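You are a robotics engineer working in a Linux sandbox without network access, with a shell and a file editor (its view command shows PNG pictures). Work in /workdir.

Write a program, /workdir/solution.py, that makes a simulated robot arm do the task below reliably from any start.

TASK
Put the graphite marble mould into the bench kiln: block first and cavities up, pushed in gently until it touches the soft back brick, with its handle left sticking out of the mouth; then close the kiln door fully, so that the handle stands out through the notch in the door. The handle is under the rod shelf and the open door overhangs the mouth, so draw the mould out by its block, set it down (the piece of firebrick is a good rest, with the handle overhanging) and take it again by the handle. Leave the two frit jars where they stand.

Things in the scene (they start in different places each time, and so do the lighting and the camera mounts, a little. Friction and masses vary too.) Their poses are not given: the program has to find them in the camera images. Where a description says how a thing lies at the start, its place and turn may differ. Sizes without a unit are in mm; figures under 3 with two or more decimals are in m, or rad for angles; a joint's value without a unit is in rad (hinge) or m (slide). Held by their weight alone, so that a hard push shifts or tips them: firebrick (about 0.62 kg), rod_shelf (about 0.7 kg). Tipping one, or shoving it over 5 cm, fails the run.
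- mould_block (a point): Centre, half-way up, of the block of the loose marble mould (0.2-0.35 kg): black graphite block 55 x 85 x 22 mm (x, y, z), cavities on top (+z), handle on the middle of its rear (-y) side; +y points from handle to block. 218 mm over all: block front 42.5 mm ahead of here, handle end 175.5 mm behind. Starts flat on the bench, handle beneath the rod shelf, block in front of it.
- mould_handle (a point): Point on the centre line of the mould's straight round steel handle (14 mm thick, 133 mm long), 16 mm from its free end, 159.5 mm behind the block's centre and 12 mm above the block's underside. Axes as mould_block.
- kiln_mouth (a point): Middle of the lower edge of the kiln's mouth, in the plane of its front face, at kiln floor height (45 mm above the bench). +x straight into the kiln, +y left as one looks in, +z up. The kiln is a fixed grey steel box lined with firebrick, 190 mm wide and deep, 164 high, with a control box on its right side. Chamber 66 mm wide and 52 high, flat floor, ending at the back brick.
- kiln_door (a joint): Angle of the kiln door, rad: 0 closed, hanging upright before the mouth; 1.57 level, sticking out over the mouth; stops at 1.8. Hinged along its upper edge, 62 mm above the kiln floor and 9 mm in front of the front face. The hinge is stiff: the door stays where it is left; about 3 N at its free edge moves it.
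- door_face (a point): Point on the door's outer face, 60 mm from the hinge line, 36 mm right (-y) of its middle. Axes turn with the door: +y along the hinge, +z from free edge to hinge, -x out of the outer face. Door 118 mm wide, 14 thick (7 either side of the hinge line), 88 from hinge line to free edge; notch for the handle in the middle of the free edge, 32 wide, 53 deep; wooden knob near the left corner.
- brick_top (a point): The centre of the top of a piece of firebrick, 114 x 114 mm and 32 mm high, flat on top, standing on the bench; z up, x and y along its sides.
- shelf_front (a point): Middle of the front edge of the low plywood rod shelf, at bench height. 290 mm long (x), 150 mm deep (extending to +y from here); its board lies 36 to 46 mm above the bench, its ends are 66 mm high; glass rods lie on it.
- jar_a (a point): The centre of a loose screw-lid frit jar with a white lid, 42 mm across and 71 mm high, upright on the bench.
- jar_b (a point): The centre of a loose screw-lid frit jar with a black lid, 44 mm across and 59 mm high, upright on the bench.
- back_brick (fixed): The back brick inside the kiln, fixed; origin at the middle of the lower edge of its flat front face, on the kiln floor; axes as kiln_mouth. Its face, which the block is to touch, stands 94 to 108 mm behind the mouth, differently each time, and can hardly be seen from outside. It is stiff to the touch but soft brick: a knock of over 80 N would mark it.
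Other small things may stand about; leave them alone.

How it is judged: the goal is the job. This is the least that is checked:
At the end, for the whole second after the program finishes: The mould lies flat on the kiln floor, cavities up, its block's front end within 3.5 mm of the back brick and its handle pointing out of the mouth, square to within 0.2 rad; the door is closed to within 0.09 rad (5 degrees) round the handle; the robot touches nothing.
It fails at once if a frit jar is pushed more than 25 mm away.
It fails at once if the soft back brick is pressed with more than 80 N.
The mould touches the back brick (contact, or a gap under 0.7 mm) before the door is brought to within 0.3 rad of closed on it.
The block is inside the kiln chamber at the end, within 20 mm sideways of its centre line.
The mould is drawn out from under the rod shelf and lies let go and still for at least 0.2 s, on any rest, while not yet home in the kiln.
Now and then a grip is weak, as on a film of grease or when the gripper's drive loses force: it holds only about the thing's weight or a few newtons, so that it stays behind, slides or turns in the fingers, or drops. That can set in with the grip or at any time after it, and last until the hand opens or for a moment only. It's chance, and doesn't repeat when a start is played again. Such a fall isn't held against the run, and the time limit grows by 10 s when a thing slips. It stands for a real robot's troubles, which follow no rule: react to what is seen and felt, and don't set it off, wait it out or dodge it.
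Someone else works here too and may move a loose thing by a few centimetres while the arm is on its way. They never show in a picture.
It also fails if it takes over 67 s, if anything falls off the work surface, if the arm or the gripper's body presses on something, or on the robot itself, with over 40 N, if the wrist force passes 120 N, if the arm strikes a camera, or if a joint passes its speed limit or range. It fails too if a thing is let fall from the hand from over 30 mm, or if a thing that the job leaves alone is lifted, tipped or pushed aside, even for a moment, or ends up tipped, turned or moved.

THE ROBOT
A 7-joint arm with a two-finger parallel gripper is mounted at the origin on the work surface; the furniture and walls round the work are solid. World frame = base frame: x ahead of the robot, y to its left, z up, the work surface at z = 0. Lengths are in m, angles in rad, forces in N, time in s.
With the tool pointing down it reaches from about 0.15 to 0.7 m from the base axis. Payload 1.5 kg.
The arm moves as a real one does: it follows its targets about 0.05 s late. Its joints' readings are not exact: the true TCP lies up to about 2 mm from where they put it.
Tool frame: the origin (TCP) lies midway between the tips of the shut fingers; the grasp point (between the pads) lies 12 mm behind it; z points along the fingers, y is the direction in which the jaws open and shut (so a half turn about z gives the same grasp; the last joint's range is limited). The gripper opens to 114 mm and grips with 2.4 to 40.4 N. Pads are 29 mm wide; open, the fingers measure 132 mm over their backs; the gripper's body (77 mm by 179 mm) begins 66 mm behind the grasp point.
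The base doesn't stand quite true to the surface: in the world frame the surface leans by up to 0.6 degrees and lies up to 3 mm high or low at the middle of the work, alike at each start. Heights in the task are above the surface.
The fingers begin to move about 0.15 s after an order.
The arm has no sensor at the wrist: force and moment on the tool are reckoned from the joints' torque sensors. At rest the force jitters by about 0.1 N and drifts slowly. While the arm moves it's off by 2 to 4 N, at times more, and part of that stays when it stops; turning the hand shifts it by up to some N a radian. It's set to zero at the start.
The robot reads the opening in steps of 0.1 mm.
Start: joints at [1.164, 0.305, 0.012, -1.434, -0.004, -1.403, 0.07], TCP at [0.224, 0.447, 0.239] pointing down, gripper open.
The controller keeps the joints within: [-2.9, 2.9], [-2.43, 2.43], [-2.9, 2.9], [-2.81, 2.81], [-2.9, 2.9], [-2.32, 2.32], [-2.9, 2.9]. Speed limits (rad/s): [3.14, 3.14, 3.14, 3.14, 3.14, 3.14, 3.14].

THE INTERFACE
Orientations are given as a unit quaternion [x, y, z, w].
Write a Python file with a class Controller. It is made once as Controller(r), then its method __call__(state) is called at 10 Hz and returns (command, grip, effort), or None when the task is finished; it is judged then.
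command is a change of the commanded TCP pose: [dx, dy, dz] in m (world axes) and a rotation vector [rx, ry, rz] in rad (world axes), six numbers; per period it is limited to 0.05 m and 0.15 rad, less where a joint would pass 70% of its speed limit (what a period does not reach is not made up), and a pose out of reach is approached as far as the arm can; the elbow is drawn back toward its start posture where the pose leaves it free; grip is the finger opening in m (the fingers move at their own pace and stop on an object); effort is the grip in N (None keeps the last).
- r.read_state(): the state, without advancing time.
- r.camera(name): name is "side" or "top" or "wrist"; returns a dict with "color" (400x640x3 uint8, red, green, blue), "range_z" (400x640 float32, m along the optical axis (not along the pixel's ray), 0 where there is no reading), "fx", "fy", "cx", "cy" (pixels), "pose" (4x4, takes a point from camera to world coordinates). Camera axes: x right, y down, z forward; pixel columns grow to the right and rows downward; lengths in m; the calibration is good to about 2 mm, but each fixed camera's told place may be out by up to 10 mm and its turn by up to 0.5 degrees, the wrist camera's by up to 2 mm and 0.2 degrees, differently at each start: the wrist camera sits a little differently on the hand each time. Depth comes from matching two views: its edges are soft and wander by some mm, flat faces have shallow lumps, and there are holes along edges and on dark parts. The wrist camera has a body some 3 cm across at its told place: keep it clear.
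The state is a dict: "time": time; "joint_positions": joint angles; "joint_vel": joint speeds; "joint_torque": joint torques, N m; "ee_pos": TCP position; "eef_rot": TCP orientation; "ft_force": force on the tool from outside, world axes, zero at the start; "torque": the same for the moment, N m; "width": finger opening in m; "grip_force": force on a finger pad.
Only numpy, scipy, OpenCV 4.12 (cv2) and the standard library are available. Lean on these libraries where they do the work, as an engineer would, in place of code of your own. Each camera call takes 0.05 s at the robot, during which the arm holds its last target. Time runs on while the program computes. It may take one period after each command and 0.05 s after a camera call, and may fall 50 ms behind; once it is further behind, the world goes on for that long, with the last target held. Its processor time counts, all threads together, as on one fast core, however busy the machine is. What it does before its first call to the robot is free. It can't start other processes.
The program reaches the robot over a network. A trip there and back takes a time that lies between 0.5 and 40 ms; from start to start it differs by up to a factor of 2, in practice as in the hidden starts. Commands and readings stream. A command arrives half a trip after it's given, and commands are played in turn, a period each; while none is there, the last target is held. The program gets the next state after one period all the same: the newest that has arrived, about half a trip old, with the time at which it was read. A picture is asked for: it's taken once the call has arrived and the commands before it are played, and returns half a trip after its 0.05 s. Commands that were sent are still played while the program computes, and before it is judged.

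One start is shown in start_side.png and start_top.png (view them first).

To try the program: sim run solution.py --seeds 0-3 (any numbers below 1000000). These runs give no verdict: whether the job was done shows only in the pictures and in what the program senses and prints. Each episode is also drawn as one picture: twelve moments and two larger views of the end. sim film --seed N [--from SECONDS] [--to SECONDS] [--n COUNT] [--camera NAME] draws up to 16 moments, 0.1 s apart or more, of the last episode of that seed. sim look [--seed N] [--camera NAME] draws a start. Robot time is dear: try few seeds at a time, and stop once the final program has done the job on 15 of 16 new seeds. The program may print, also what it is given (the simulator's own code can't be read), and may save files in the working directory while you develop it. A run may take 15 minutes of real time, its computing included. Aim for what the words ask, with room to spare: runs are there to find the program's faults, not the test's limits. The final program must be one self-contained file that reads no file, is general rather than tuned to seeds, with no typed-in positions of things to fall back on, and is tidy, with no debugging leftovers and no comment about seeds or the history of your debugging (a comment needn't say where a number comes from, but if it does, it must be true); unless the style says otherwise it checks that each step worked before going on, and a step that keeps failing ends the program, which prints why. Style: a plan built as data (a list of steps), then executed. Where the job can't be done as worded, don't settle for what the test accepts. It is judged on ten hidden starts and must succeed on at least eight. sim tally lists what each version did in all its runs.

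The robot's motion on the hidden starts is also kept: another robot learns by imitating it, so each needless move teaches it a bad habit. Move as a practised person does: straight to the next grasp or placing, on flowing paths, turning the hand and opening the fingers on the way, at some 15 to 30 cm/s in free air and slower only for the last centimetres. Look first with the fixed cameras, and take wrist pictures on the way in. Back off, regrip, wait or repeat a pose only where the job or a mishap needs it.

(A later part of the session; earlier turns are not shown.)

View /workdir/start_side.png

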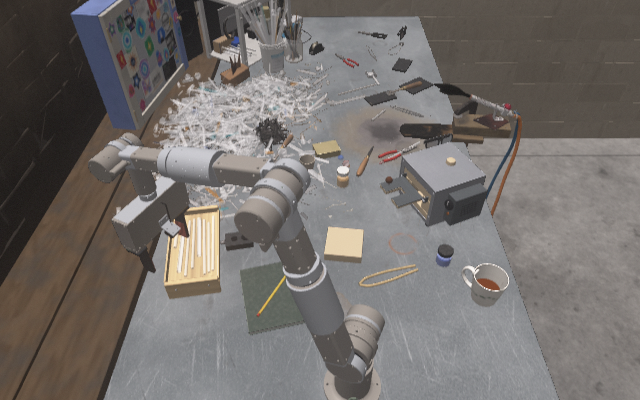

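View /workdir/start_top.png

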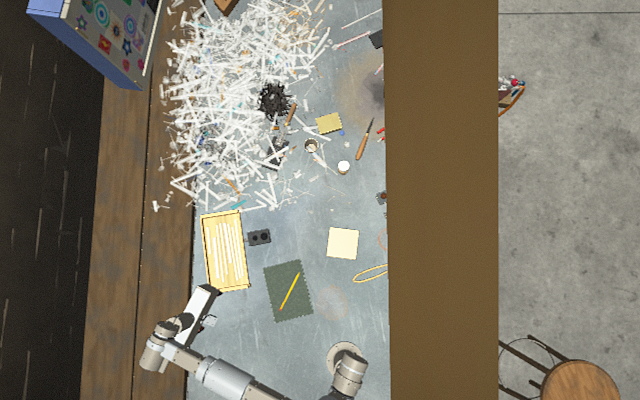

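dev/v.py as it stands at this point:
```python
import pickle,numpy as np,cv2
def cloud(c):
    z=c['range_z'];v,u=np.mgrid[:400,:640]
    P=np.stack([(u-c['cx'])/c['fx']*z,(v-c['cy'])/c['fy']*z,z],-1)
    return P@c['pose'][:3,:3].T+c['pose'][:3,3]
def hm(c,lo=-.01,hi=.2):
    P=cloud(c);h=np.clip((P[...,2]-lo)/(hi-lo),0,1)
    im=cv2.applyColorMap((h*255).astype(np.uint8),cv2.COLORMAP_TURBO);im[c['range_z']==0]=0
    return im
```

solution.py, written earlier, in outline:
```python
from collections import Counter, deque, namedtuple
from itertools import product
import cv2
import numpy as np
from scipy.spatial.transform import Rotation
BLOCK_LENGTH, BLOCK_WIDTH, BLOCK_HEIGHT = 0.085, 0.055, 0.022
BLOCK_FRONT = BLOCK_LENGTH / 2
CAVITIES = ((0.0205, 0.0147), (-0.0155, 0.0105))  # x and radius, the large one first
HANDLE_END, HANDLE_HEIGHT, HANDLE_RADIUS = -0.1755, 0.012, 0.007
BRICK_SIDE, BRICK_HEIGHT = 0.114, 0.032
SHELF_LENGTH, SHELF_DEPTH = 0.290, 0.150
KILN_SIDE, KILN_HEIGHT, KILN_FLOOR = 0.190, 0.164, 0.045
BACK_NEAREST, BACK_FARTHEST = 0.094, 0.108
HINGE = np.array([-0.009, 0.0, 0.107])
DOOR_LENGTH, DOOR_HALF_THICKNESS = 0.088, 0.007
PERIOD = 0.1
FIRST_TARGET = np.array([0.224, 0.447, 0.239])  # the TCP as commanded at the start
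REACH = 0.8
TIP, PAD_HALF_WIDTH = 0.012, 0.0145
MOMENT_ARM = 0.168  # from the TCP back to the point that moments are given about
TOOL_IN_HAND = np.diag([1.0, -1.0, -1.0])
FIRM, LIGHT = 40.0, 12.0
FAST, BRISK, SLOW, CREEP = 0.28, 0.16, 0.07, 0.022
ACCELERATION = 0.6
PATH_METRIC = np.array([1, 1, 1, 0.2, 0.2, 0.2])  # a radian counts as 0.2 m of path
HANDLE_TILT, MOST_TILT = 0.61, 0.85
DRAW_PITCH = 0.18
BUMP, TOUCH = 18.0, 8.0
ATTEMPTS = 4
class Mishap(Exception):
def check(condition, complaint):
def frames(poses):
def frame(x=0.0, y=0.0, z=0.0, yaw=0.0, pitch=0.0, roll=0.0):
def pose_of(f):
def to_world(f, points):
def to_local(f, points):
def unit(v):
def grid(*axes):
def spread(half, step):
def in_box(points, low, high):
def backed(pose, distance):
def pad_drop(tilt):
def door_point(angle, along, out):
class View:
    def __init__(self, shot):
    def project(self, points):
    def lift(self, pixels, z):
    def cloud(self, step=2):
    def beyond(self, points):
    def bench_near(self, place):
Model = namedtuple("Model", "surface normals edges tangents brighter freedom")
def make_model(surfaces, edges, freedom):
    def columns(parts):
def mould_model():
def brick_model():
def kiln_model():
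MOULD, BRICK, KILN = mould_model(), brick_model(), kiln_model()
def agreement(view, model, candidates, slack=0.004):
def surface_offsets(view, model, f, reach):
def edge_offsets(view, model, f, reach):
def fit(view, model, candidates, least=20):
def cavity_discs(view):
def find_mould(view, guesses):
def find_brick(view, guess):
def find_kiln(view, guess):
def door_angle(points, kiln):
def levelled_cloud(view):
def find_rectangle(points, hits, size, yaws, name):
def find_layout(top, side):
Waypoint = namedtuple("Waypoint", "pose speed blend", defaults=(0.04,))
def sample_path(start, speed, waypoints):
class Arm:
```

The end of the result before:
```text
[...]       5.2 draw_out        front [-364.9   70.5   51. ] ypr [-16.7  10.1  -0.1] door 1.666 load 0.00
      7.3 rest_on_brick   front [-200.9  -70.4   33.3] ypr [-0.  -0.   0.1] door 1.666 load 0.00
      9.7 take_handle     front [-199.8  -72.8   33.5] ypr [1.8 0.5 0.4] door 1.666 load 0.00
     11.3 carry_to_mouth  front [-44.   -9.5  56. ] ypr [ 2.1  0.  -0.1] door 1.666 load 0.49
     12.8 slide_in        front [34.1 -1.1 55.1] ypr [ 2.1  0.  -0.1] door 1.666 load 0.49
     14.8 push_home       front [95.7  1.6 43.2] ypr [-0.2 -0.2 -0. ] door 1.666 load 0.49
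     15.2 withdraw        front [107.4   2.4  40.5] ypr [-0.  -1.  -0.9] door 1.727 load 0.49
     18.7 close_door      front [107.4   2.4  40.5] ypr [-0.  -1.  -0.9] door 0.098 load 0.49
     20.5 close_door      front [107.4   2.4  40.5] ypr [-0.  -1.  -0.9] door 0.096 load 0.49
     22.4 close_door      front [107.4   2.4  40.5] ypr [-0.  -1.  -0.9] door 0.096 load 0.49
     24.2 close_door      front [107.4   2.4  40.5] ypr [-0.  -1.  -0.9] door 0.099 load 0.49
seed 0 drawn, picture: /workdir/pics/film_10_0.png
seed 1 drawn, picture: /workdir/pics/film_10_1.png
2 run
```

```bash
cd /workdir/dev; cat > show.py <<'E'
import sys,time;sys.path.insert(0,'..')
from v import *
import solution as S
np.set_printoptions(suppress=True,linewidth=220,precision=1)
def load(t): return pickle.load(open(f'../data/r{t}.pkl','rb'))
def sheet(items,name='a'):
    I=[]
    for n,c,p,st in items:
        im=p['color'][...,::-1].copy();cv2.putText(im,'%s %.1f'%(n,st['time']),(5,390),0,.8,(0,255,255),2);I.append(im)
    I+=[I[0]*0]*(-len(I)%3)
    cv2.imwrite(f'../pics/{name}.png',np.vstack([np.hstack(I[i:i+3]) for i in range(0,len(I),3)]))
def trace(log,a,b):
    K=log[-1]['kiln'];Ki=np.linalg.inv(K);sc=[1e3,1e3,1e3,57.3,57.3,57.3]
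    for l in log:
        if a<=l['time']<=b:
            h=S.pose_of(Ki@l['hand'])*sc;t=S.pose_of(Ki@S.frame(*l['target']))*sc
            fr=S.to_world(Ki@l['hand']@l['held'],[.0425,0,0])*1e3 if l['held'] is not None else ''
            print('%.2f %-10s'%(l['time'],l['step'][:10]),h,'tgt-',t-h,'F',l['ft_force']@K[:3,:3],'nose %.2f w %.1f g %.0f'%(l['nose'],l['width']*1e3,l['grip_force']),fr)
E
python3 - <<'E'
from show import *
l0,p0=load('079121');l1,p1=load('564833')
sheet([p for p in p0 if p[1]=='wrist'][3:9]+[p for p in p1 if p[1]=='wrist'][5:11])
trace(l1,9,20.6)
E
```

View /workdir/pics/a.png

View /workdir/pics/film_10_1.png

```text
9.03 take_handl [-391.   -98.8   54.6    3.7   34.7    0.3] tgt- [ 8.3 -1.3 -9.9  0.3  0.3 -0.3] F [-3.4 -3.6 -1.7] nose -0.34 w 66.4 g 0 
9.12 take_handl [-387.6  -98.5   48.     4.1   34.8    0.3] tgt- [ 6.6 -1.4 -5.7 -0.   0.2 -0.3] F [-4.8 -3.2  0.3] nose -0.33 w 55.4 g 0 
9.22 take_handl [-382.6  -99.2   43.5    3.9   34.9    0.2] tgt- [ 1.6 -0.8 -1.2  0.2  0.1 -0.2] F [-5.9 -1.1 -1.1] nose -0.51 w 44.3 g 0 
9.32 take_handl [-380.3  -99.8   41.9    3.7   34.9    0.2] tgt- [-0.7 -0.2  0.4  0.4  0.  -0.2] F [-6.9 -1.9 -0.6] nose -0.67 w 40.5 g 0 
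9.43 take_handl [-380.3  -99.7   41.9    3.7   34.9    0.2] tgt- [-0.7 -0.3  0.5  0.4  0.  -0.2] F [-5.4 -2.5 -1.4] nose -0.64 w 38.8 g 0 
9.53 take_handl [-380.   -99.7   42.     3.7   34.9    0.2] tgt- [-1.  -0.2  0.4  0.4  0.  -0.2] F [-5.2 -1.8 -0.3] nose -0.51 w 29.6 g 0 
9.62 take_handl [-380.2  -99.7   42.     3.7   35.     0.2] tgt- [-0.8 -0.3  0.4  0.3 -0.  -0.2] F [-5.3 -1.5  0.2] nose -0.46 w 18.5 g 0 
9.72 carry_to_m [-380.3  -99.8   42.     3.6   35.     0.2] tgt- [-0.8 -0.2  2.8  0.4  0.4 -0.2] F [-5.3 -0.9 -0.4] nose -0.49 w 13.4 g 40 [-184.4  -86.    32. ]
9.82 carry_to_m [-380.6 -100.1   42.3    3.7   35.1    0.2] tgt- [-0.4  0.1  8.1  0.3  1.4 -0.2] F [-4.7 -1.5 -1.8] nose -0.45 w 13.4 g 40 [-184.8  -85.9   32.5]
9.93 carry_to_m [-381.3 -101.9   44.     4.5   35.6   -0.5] tgt- [ 0.3  2.  12.2 -0.4  1.9  0.5] F [-4.7 -2.6 -4.6] nose -0.15 w 13.4 g 40 [-185.5  -86.6   36. ]
10.03 carry_to_m [-380.9 -102.2   49.4    4.3   36.8   -0.5] tgt- [ 1.4  3.4 12.4 -0.3  1.6  0.5] F [-4.9 -1.9 -3.2] nose 0.02 w 13.4 g 40 [-184.9  -87.3   45.7]
10.12 carry_to_m [-381.  -101.    55.7    4.1   37.8   -0.2] tgt- [ 9.1  7.5  6.5 -0.1  0.4  0.2] F [-4.6 -2.5 -3.3] nose 0.00 w 13.4 g 40 [-184.8  -86.9   52.5]
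10.29 carry_to_m [-380.   -97.1   60.1    4.5   38.2   -0.2] tgt- [19.9 12.   2.5 -0.7 -0.3  0.2] F [-7.  -2.3 -5.6] nose -0.06 w 13.4 g 40 [-183.9  -81.6   58.2]
10.39 carry_to_m [-369.5  -90.4   62.5    3.6   38.1    0.3] tgt- [24.7 16.   0.8 -0.  -0.5 -0.3] F [-4.9 -2.7 -4. ] nose -0.06 w 13.4 g 40 [-173.3  -76.7   60.1]
10.49 carry_to_m [-356.3  -80.8   63.7    3.4   37.7    0.4] tgt- [27.  17.5  0.4  0.  -0.5 -0.4] F [-6.2 -2.  -3.3] nose -0.07 w 13.4 g 40 [-160.1  -67.8   59.9]
10.59 carry_to_m [-340.3  -70.1   64.8    3.2   37.3    0.4] tgt- [26.6 17.8 -0.1  0.  -0.6 -0.4] F [-3.8 -2.  -3.5] nose -0.01 w 13.4 g 40 [-144.   -57.8   59.8]
10.69 carry_to_m [-324.3  -59.3   65.5    2.9   36.9    0.4] tgt- [26.2 18.1 -0.1  0.1 -0.6 -0.4] F [-5.7 -2.3 -4.7] nose -0.02 w 13.4 g 40 [-128.   -48.    59.2]
10.79 carry_to_m [-308.4  -48.5   66.3    2.6   36.5    0.4] tgt- [25.9 18.3 -0.2  0.2 -0.6 -0.4] F [-5.3 -2.  -3.5] nose -0.13 w 13.4 g 40 [-112.1  -38.1   58.7]
10.89 carry_to_m [-292.5  -37.5   67.2    2.6   36.2    0.3] tgt- [24.8 16.6 -0.5  0.1 -0.6 -0.3] F [-5.6 -2.1 -3.4] nose -0.11 w 13.4 g 40 [-96.2 -27.6  58.4]
10.99 carry_to_m [-276.6  -27.2   67.9    2.6   35.8    0.1] tgt- [22.1 10.3 -1.  -0.1 -0.4 -0.1] F [-5.4 -0.4 -4. ] nose -0.10 w 13.4 g 40 [-80.5 -17.4  57.9]
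11.09 carry_to_m [-260.8  -19.9   68.7    2.7   35.6   -0. ] tgt- [16.4  3.7 -1.8 -0.1 -0.2  0. ] F [-4.5 -1.5 -4.4] nose -0.08 w 13.4 g 40 [-64.7 -10.2  57.9]
11.19 carry_to_m [-249.1  -18.1   68.3    1.7   35.5    0.4] tgt- [13.8  2.2 -1.3  0.8 -0.  -0.4] F [-4.7 -1.8 -3.4] nose -0.05 w 13.4 g 40 [-52.9 -10.8  56.9]
11.29 slide_in   [-240.1  -17.3   67.5    2.1   35.4    0.2] tgt- [ 9.7  5.3 -0.1 -0.2  0.  -0.2] F [-4.3 -2.3 -4.7] nose 0.03 w 13.4 g 40 [-44.   -9.5  56. ]
11.46 slide_in   [-233.2  -15.3   67.1    1.6   35.4    0.3] tgt- [ 7.8  7.3  0.7 -0.4 -0.  -0.3] F [-5.9 -2.6 -3. ] nose 0.01 w 13.4 g 40 [-37.1  -8.7  55.6]
11.56 slide_in   [-229.4   -8.8   67.8    2.3   35.5   -0.1] tgt- [ 9.2  4.2  0.3 -1.7 -0.1  0.1] F [-6.  -1.3 -3.9] nose -0.13 w 13.4 g 40 [-33.3  -0.9  56.6]
11.66 slide_in   [-223.6   -6.3   68.     0.6   35.5    0.3] tgt- [ 8.9  4.   0.4 -0.4 -0.1 -0.3] F [-4.8 -2.9 -4. ] nose -0.12 w 13.4 g 40 [-27.4  -3.3  56.7]
11.76 slide_in   [-217.5   -3.7   67.9    0.2   35.4    0.2] tgt- [ 8.2  2.5  0.6 -0.1 -0.1 -0.2] F [-5.9 -1.3 -5. ] nose -0.10 w 13.4 g 40 [-21.3  -2.4  56.6]
11.86 slide_in   [-211.4   -2.2   68.1    0.3   35.4   -0.1] tgt- [ 7.1  1.4  0.4 -0.3 -0.   0.1] F [-4.5 -1.3 -4.3] nose -0.06 w 13.4 g 40 [-15.2  -1.2  56.7]
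11.96 slide_in   [-205.6   -2.2   68.1   -0.4   35.4    0. ] tgt- [ 6.1  1.4  0.4  0.3 -0.1 -0. ] F [-5.  -1.  -3.1] nose -0.00 w 13.4 g 40 [-9.4 -3.2 56.7]
12.06 slide_in   [-202.1   -1.5   67.5   -0.6   35.3    0.2] tgt- [ 7.4  0.7  1.   0.5  0.1 -0.2] F [-5.2 -2.2 -2.8] nose -0.05 w 13.4 g 40 [-5.9 -2.8 55.7]
12.16 slide_in   [-198.5   -0.6   67.2    0.2   35.3   -0.2] tgt- [ 8.9 -0.2  1.3 -0.2  0.1  0.2] F [-4.7 -1.1 -4.6] nose -0.01 w 13.4 g 40 [-2.4 -0.  55.3]
12.26 slide_in   [-194.2   -0.2   67.4    0.1   35.3   -0.1] tgt- [10.  -0.5  0.9 -0.2  0.1  0.1] F [-5.  -2.6 -3.5] nose 0.00 w 13.4 g 40 [ 2.   0.3 55.6]
12.36 slide_in   [-189.3    0.    67.6    0.1   35.3   -0. ] tgt- [11.1 -0.8  0.6 -0.2  0.1  0. ] F [-5.2 -2.5 -3.8] nose -0.02 w 13.4 g 40 [ 6.9  0.7 55.9]
12.46 slide_in   [-183.9    0.3   67.6    0.1   35.4    0. ] tgt- [12.3 -1.   0.3 -0.2  0.  -0. ] F [-6.1 -1.4 -2.2] nose -0.10 w 13.4 g 40 [12.3  1.  56. ]
12.56 slide_in   [-177.1    0.1   67.5    0.    35.4    0. ] tgt- [12.3 -0.9 -0.1 -0.1  0.  -0. ] F [-5.3 -1.8 -3. ] nose -0.10 w 13.4 g 40 [19.1  0.6 55.9]
12.66 slide_in   [-169.5   -0.5   67.2   -0.1   35.4    0. ] tgt- [11.4 -0.3 -0.7  0.1 -0.  -0. ] F [-6.4 -2.2 -2.8] nose -0.15 w 13.4 g 40 [26.6 -0.4 55.7]
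12.76 push_home  [-162.1   -0.8   66.6   -0.2   35.4    0.1] tgt- [10.5  0.1 -1.7  0.1 -0.  -0.1] F [-6.4 -3.6 -2.9] nose -0.24 w 13.4 g 40 [34.1 -1.1 55.1]
12.86 push_home  [-154.8   -1.2   65.5   -0.3   35.4    0.1] tgt- [ 9.7  0.4 -2.1  0.2 -0.  -0.1] F [-6.4 -1.6 -3.5] nose -0.24 w 13.4 g 40 [41.4 -1.7 54. ]
12.96 push_home  [-147.6   -1.7   63.8   -0.4   35.4    0.1] tgt- [ 9.1  0.9 -2.   0.3 -0.  -0.1] F [-5.3 -0.9 -3.3] nose -0.16 w 13.4 g 40 [48.6 -2.4 52.3]
13.06 push_home  [-140.9   -1.9   62.3   -0.4   35.4    0.1] tgt- [ 8.9  1.1 -2.   0.4 -0.  -0.1] F [-6.1 -1.3 -4.1] nose -0.15 w 13.4 g 40 [55.3 -2.9 50.8]
13.16 push_home  [-135.1   -1.3   60.6   -0.6   35.4    0.3] tgt- [ 9.7  0.5 -1.9  0.6  0.  -0.3] F [-5.6 -3.4 -3.8] nose -0.17 w 13.4 g 40 [61.1 -2.5 49.1]
13.26 push_home  [-129.    -0.9   59.1   -0.5   35.4    0.2] tgt- [ 9.7  0.2 -1.7  0.4  0.  -0.2] F [-5.9 -0.7 -3.8] nose -0.14 w 13.4 g 40 [67.2 -1.8 47.6]
13.36 push_home  [-122.7   -0.9   57.6   -0.3   35.4    0.1] tgt- [ 8.2  0.1 -0.8  0.3 -0.  -0.1] F [-4.5 -1.7 -3.2] nose -0.05 w 13.4 g 40 [73.5 -1.5 46.1]
13.46 push_home  [-117.    -1.    56.7   -0.3   35.4    0.1] tgt- [ 5.1  0.2  0.1  0.2 -0.  -0.1] F [-6.3 -0.9 -2.6] nose -0.09 w 13.4 g 40 [79.2 -1.4 45.3]
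13.56 push_home  [-112.4   -0.8   57.2   -0.4   35.5    0.2] tgt- [ 2.6 -0.  -0.4  0.4 -0.1 -0.2] F [-4.7 -1.6 -3. ] nose -0.24 w 13.7 g 12 [83.8 -1.4 46.1]
13.66 push_home  [-110.3   -0.5   57.    -0.3   35.5    0.2] tgt- [ 2.6 -0.3 -0.3  0.3 -0.1 -0.2] F [-5.4 -1.5 -2.3] nose -0.27 w 13.7 g 12 [85.9 -0.8 45.9]
13.76 push_home  [-108.7   -0.3   56.8   -0.2   35.5    0.1] tgt- [ 3.1 -0.5 -0.1  0.2 -0.1 -0.1] F [-6.6 -0.9 -3.5] nose -0.43 w 13.7 g 12 [87.5 -0.5 45.6]
13.86 push_home  [-107.1   -0.2   56.7   -0.2   35.5    0.1] tgt- [ 3.5 -0.6  0.   0.1 -0.1 -0.1] F [-6.9 -1.6 -3.2] nose -0.59 w 13.7 g 12 [89.1 -0.2 45.4]
13.96 push_home  [-105.4    0.1   56.6   -0.1   35.4    0.1] tgt- [ 4.  -0.8  0.1  0.1 -0.  -0.1] F [-6.6 -2.1 -2.4] nose -0.60 w 13.7 g 12 [90.8  0.2 45.2]
14.06 push_home  [-103.9    0.3   56.5   -0.1   35.4    0.1] tgt- [ 4.5 -1.1  0.2  0.  -0.  -0.1] F [-6.6 -1.4 -1.5] nose -0.57 w 13.7 g 12 [92.3  0.7 45.1]
14.16 push_home  [-102.     0.6   56.3   -0.    35.4    0.1] tgt- [ 4.7 -1.4  0.3 -0.  -0.  -0.1] F [-6.3 -1.7 -1.5] nose -0.55 w 13.7 g 12 [94.2  1.1 44.9]
14.26 push_home  [-100.5    0.8   55.9   -0.1   35.3    0.2] tgt- [ 5.3 -1.6  0.8  0.1  0.1 -0.2] F [-9.8 -1.4 -0.4] nose -0.55 w 13.7 g 12 [95.7  1.2 44. ]
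14.36 push_home  [-100.4    1.3   55.7   -0.2   35.2    0.3] tgt- [0. 0. 0. 0. 0. 0.] F [-16.2  -4.5   2.3] nose -0.54 w 13.7 g 12 [95.8  1.5 43.4]
14.46 push_home  [-100.4    1.4   55.5   -0.2   35.2    0.3] tgt- [ 0.1 -0.1  0.2 -0.   0.  -0. ] F [-13.3  -4.5  -0.3] nose -0.57 w 13.7 g 12 
14.56 push_home  [-100.5    1.6   55.8   -0.3   35.2    0.3] tgt- [ 0.1 -0.3 -0.2  0.1 -0.1 -0.1] F [-8.6 -2.7 -0.3] nose -0.66 w 13.4 g 40 
14.66 push_home  [-100.2    1.8   55.7   -0.2   35.2    0.3] tgt- [-0.1 -0.5 -0.1  0.  -0.  -0.1] F [-6.5 -2.3 -1.9] nose -0.67 w 14.7 g 0 
14.76 withdraw   [-98.2   0.5  55.9  -0.3  35.3   0.3] tgt- [-4.1  0.7  2.   0.1 -0.1 -0. ] F [-5.4 -2.  -1.4] nose -0.56 w 23.8 g 0 
14.86 withdraw   [-96.9  -1.1  55.8  -0.6  35.3   0.2] tgt- [-11.4   2.    8.5   0.5  -0.2  -0. ] F [-5.1 -1.7 -1.5] nose -0.52 w 33.1 g 0 
14.96 withdraw   [-100.4   -1.9   57.6   -0.5   35.2   -0.1] tgt- [-17.6   2.4  17.4   0.5  -0.2   0.2] F [-4.  -2.5 -1.7] nose -0.44 w 35.1 g 0 
15.06 withdraw   [-107.6   -1.9   66.5   -0.5   35.3   -0.1] tgt- [-19.2   2.   20.8   0.5  -0.3   0.1] F [-4.5 -2.2 -2.1] nose -0.36 w 35.3 g 0 
15.16 close_door [-119.1   -0.4   78.3   -0.3   35.1   -0. ] tgt- [-8.3 -4.6 23.8  0.3 -0.2  0. ] F [-5.8 -1.9 -3. ] nose -0.49 w 35.4 g 0 
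15.32 close_door [-128.5   -1.7   90.6    0.    34.9   -0.2] tgt- [ 0.4 -8.5 26.4 -0.1  0.   0.2] F [-4.9 -3.6 -3.5] nose -0.53 w 35.4 g 0 
15.43 close_door [-127.6   -6.4  107.1   -0.1   35.1   -0. ] tgt- [-1.1 -8.9 24.9  0.1 -0.1  0. ] F [-4.7 -2.2 -1.2] nose -0.41 w 34.1 g 0 
15.53 close_door [-127.5  -12.1  122.3   -0.2   35.1    0. ] tgt- [-1.4 -8.2 23.6  0.2 -0.1 -0. ] F [-6.3 -1.2 -1.5] nose -0.49 w 24.9 g 0 
15.62 close_door [-127.8  -18.3  136.5   -0.2   35.    -0.1] tgt- [ 2.5 -5.9 18.2  0.2 -0.1  0.1] F [-5.6 -2.1 -1.2] nose -0.59 w 13.9 g 0 
15.72 close_door [-127.7  -22.5  148.6   -0.    35.    -0.1] tgt- [10.7 -5.1 10.5  0.  -0.   0.1] F [-6.2 -2.7 -0.9] nose -0.57 w 3.2 g 0 
15.82 close_door [-124.1  -24.1  155.7    0.2   34.9    0.1] tgt- [21.1 -6.9  4.  -0.2  0.  -0.1] F [-6.3 -1.7 -1.1] nose -0.61 w 0.5 g 0 
15.93 close_door [-113.8  -27.8  158.6    0.2   34.9   -0. ] tgt- [25.  -6.3  1.2 -0.2  0.1  0. ] F [-7.  -1.3 -0.1] nose -0.67 w 0.4 g 0 
16.02 close_door [-99.3 -31.1 160.4  -0.   34.9   0.2] tgt- [19.2 -5.  -1.1  0.   0.1 -0.2] F [-5.4 -2.1 -1. ] nose -0.62 w 0.4 g 0 
16.12 close_door [-84.3 -35.6 161.   -0.4  34.9   0.3] tgt- [ 7.3 -1.3 -5.8  0.4  0.  -0.3] F [-4.7 -1.  -1.4] nose -0.46 w 0.4 g 0 
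16.23 close_door [-76.2 -40.3 159.4  -0.7  35.    0. ] tgt- [ -1.8   3.3 -12.5   0.7  -0.   -0. ] F [-4.6 -2.7 -1.1] nose -0.41 w 0.4 g 0 
16.32 close_door [-75.  -34.6 154.6  -0.6  35.    0.8] tgt- [ -5.1  -2.4 -16.3   0.6  -0.1  -0.8] F [-4.8 -0.  -1.2] nose -0.42 w 0.4 g 0 
16.43 close_door [-77.3 -35.5 144.7  -0.5  35.    0.5] tgt- [ -4.7  -1.5 -15.1   0.5  -0.   -0.5] F [-3.4 -1.5 -0.5] nose -0.30 w 0.4 g 0 
16.52 close_door [-79.1 -35.6 136.4  -0.3  35.1   0.4] tgt- [ -3.8  -1.4 -15.7   0.3  -0.1  -0.4] F [-5.4 -0.9  1.8] nose -0.40 w 0.4 g 1 
16.62 close_door [-80.4 -35.7 127.5  -0.4  35.1   0.4] tgt- [ -2.1  -1.3 -15.7   0.4  -0.2  -0.4] F [-4.  -1.4  2.5] nose -0.61 w 0.4 g 1 
16.73 close_door [-81.6 -36.2 117.9  -0.3  35.    0.3] tgt- [  0.6  -0.8 -14.8   0.3  -0.1  -0.3] F [-4.4 -1.6  1.8] nose -0.60 w 0.4 g 1 
16.82 close_door [-81.5 -36.4 108.5  -0.2  35.    0.2] tgt- [  3.1  -0.6 -13.9   0.2  -0.   -0.2] F [-5.  -1.7  1.5] nose -0.64 w 0.4 g 1 
16.93 close_door [-80.3 -36.5  99.5  -0.1  35.    0.1] tgt- [  5.5  -0.5 -13.1   0.1  -0.   -0.1] F [-5.  -2.   2.1] nose -0.63 w 0.4 g 1 
17.02 close_door [-78.  -36.3  90.9  -0.   34.9   0. ] tgt- [  7.6  -0.7 -12.1   0.    0.   -0. ] F [-4. -2.  3.] nose -0.47 w 0.4 g 1 
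17.12 close_door [-74.2 -36.2  83.1  -0.   35.    0. ] tgt- [  9.1  -0.8 -11.5   0.   -0.   -0. ] F [-7.3 -2.4  3.9] nose -0.59 w 0.4 g 2 
17.23 close_door [-70.  -36.2  76.1   0.1  35.   -0.1] tgt- [ 11.1  -0.8 -10.9  -0.1  -0.1   0.1] F [-7.  -1.3  3.7] nose -0.82 w 0.4 g 2 
17.32 close_door [-65.4 -35.9  68.2   0.2  34.9  -0.1] tgt- [13.4 -1.1 -8.5 -0.2  0.   0.1] F [-7.2 -1.7  2.6] nose -0.76 w 0.4 g 2 
17.43 close_door [-59.4 -35.9  60.9   0.3  34.8   0. ] tgt- [14.5 -1.1 -5.6 -0.3  0.2 -0. ] F [-7.6 -1.7  3.8] nose -0.66 w 0.4 g 2 
17.52 close_door [-52.1 -36.   55.8   0.5  34.8  -0.2] tgt- [12.5 -1.  -2.9 -0.5  0.2  0.2] F [-8.4 -2.4  3.1] nose -0.61 w 0.4 g 2 
17.62 close_door [-45.  -36.1  52.3   0.3  34.8  -0.1] tgt- [ 8.3 -0.9 -0.2 -0.3  0.2  0.1] F [-9.4 -1.6  1.9] nose -0.67 w 0.4 g 2 
17.73 close_door [-40.  -36.1  50.9   0.2  34.8   0. ] tgt- [ 5.4 -0.9  0.8 -0.2  0.1 -0. ] F [-9.8  0.3  2.2] nose -0.71 w 0.4 g 2 
17.82 close_door [-38.1 -36.   50.5  -0.1  34.8   0.1] tgt- [ 5.7 -1.   0.7  0.1  0.1 -0.1] F [-15.1  -1.3   6.5] nose -0.72 w 0.4 g 4 
17.93 close_door [-37.9 -35.9  50.4  -0.5  34.8   0.2] tgt- [ 0.  0.  0. -0.  0.  0.] F [-20.   -3.1  10.3] nose -0.64 w 0.4 g 7 
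18.02 close_door [-38.1 -35.9  50.4  -0.6  34.8   0.2] tgt- [-2.2 -0.1  1.1  0.1 -0.   0. ] F [-16.1  -3.7   7.8] nose -0.59 w 0.4 g 5 
18.12 close_door [-38.4 -35.7  50.3  -1.1  34.7   0.6] tgt- [-8.2 -0.2  4.2  0.6  0.  -0.3] F [-5.7 -2.9 -0.2] nose -0.44 w 0.4 g 1 
18.23 close_door [-39.3 -37.3  50.8  -1.1  34.8   0.3] tgt- [-18.3   1.4   8.9   0.6  -0.1  -0.1] F [-3.9 -3.1 -0.9] nose -0.26 w 0.4 g 0 
18.32 close_door [-45.5 -41.1  53.6  -1.1  34.8  -0.2] tgt- [-24.9   5.2  12.2   0.6  -0.1   0.4] F [-4.3 -3.9 -0.4] nose -0.32 w 0.4 g 0 
18.43 close_door [-59.4 -38.1  59.4  -0.9  34.8   0.1] tgt- [-21.9   2.2  11.4   0.4  -0.    0.1] F [-5.  -2.4 -2. ] nose -0.39 w 0.4 g 0 
18.52 close_door [-73.9 -36.1  66.2  -0.6  34.8   0.2] tgt- [-13.8   0.2   7.7   0.2  -0.    0. ] F [-4.8 -2.1 -0.8] nose -0.40 w 0.4 g 0 
18.62 close_door [-85.5 -33.3  71.2  -0.3  34.7   0.4] tgt- [-4.5 -2.6  3.8 -0.1  0.  -0.2] F [-5.1 -1.  -1.5] nose -0.39 w 0.4 g 0 
18.73 close_door [-90.  -34.4  73.9  -0.4  34.8   0.4] tgt- [ 2.5 -1.6 -0.5 -0.   0.  -0.1] F [-3.4 -1.9 -2.2] nose -0.28 w 0.4 g 0 
18.89 close_door [-90.6 -35.   74.5  -0.6  34.7   0.4] tgt- [10.8 -1.2 -5.8  0.2  0.1 -0.2] F [-4.7 -2.6 -1.1] nose -0.25 w 0.4 g 0 
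18.99 close_door [-86.5 -35.1  72.8  -0.6  34.7   0.6] tgt- [ 19.2  -1.5 -11.6   0.5   0.2  -0.5] F [-4.6 -1.7 -0.2] nose -0.34 w 0.4 g 0 
19.09 close_door [-76.8 -36.8  66.4  -0.5  34.8   0.4] tgt- [ 21.7  -0.2 -11.4   0.4   0.2  -0.3] F [-4.5 -0.8 -1. ] nose -0.33 w 0.4 g 0 
19.19 close_door [-63.4 -37.7  58.8  -0.3  34.9   0.2] tgt- [16.6  0.7 -5.2  0.3  0.1 -0.2] F [-5.7 -1.7 -1.1] nose -0.44 w 0.4 g 0 
19.29 close_door [-50.4 -39.6  53.7  -0.4  34.9   0. ] tgt- [ 9.8  2.6 -0.9  0.4  0.  -0. ] F [-5.7 -0.7 -2.3] nose -0.57 w 0.4 g 0 
19.39 close_door [-41.4 -40.4  53.1  -0.5  35.    0. ] tgt- [ 4.4  3.4 -0.9  0.5 -0.1 -0. ] F [-3.7 -1.9 -2.1] nose -0.42 w 0.4 g 0 
19.49 close_door [-38.5 -39.5  53.3  -0.4  35.1  -0.1] tgt- [ 3.9  2.5 -1.6  0.4 -0.2  0.1] F [-6.1 -3.4  0.7] nose -0.26 w 0.4 g 1 
19.59 close_door [-38.1 -36.1  51.7   0.2  34.9  -0.1] tgt- [ 5.6 -0.9 -0.5 -0.2  0.   0.1] F [-13.2  -4.    4.2] nose -0.39 w 0.4 g 4 
19.69 close_door [-38.  -36.   51.6  -0.1  34.9  -0. ] tgt- [ 0.  0.  0. -0.  0.  0.] F [-19.7  -6.3   9.3] nose -0.54 w 0.5 g 7 
19.79 close_door [-38.2 -35.9  51.7  -0.1  34.9  -0.2] tgt- [-2.2 -0.   1.1 -0.1 -0.   0.1] F [-12.9  -6.    6. ] nose -0.49 w 0.5 g 4 
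19.89 close_door [-39.2 -32.7  51.7  -0.1  34.9   0.4] tgt- [-7.6 -3.3  4.   0.  -0.  -0.4] F [-3.8 -0.7 -0.4] nose -0.35 w 0.4 g 0 
19.99 close_door [-40.8 -34.6  52.   -0.3  34.9   0.1] tgt- [-16.8  -1.3   8.8   0.2  -0.   -0.1] F [-4.1 -1.1 -1.8] nose -0.33 w 0.4 g 0 
20.09 close_door [-47.7 -37.3  55.4  -0.5  34.9  -0.2] tgt- [-22.8   1.4  11.6   0.3  -0.1   0.1] F [-4.2 -1.4 -2.9] nose -0.37 w 0.4 g 0 
20.19 close_door [-60.6 -36.3  61.2  -0.4  34.9  -0.1] tgt- [-20.7   0.4  10.9   0.3  -0.    0. ] F [-5.  -1.7 -0.2] nose -0.41 w 0.4 g 0 
20.29 close_door [-74.5 -35.2  67.8  -0.2  34.9   0. ] tgt- [-13.3  -0.8   7.3   0.1  -0.   -0.1] F [-4.9 -2.1 -1.7] nose -0.43 w 0.4 g 0 
20.39 close_door [-86.1 -32.6  72.5   0.1  34.9   0.2] tgt- [-4.  -3.3  3.7 -0.2  0.  -0.2] F [-5.5  0.5 -1.6] nose -0.43 w 0.4 g 0 
20.49 close_door [-90.2 -34.1  75.2  -0.   34.9   0.1] tgt- [ 2.3 -1.9 -0.4 -0.1  0.  -0.1] F [-4.2 -2.3 -1.4] nose -0.35 w 0.4 g 0
```

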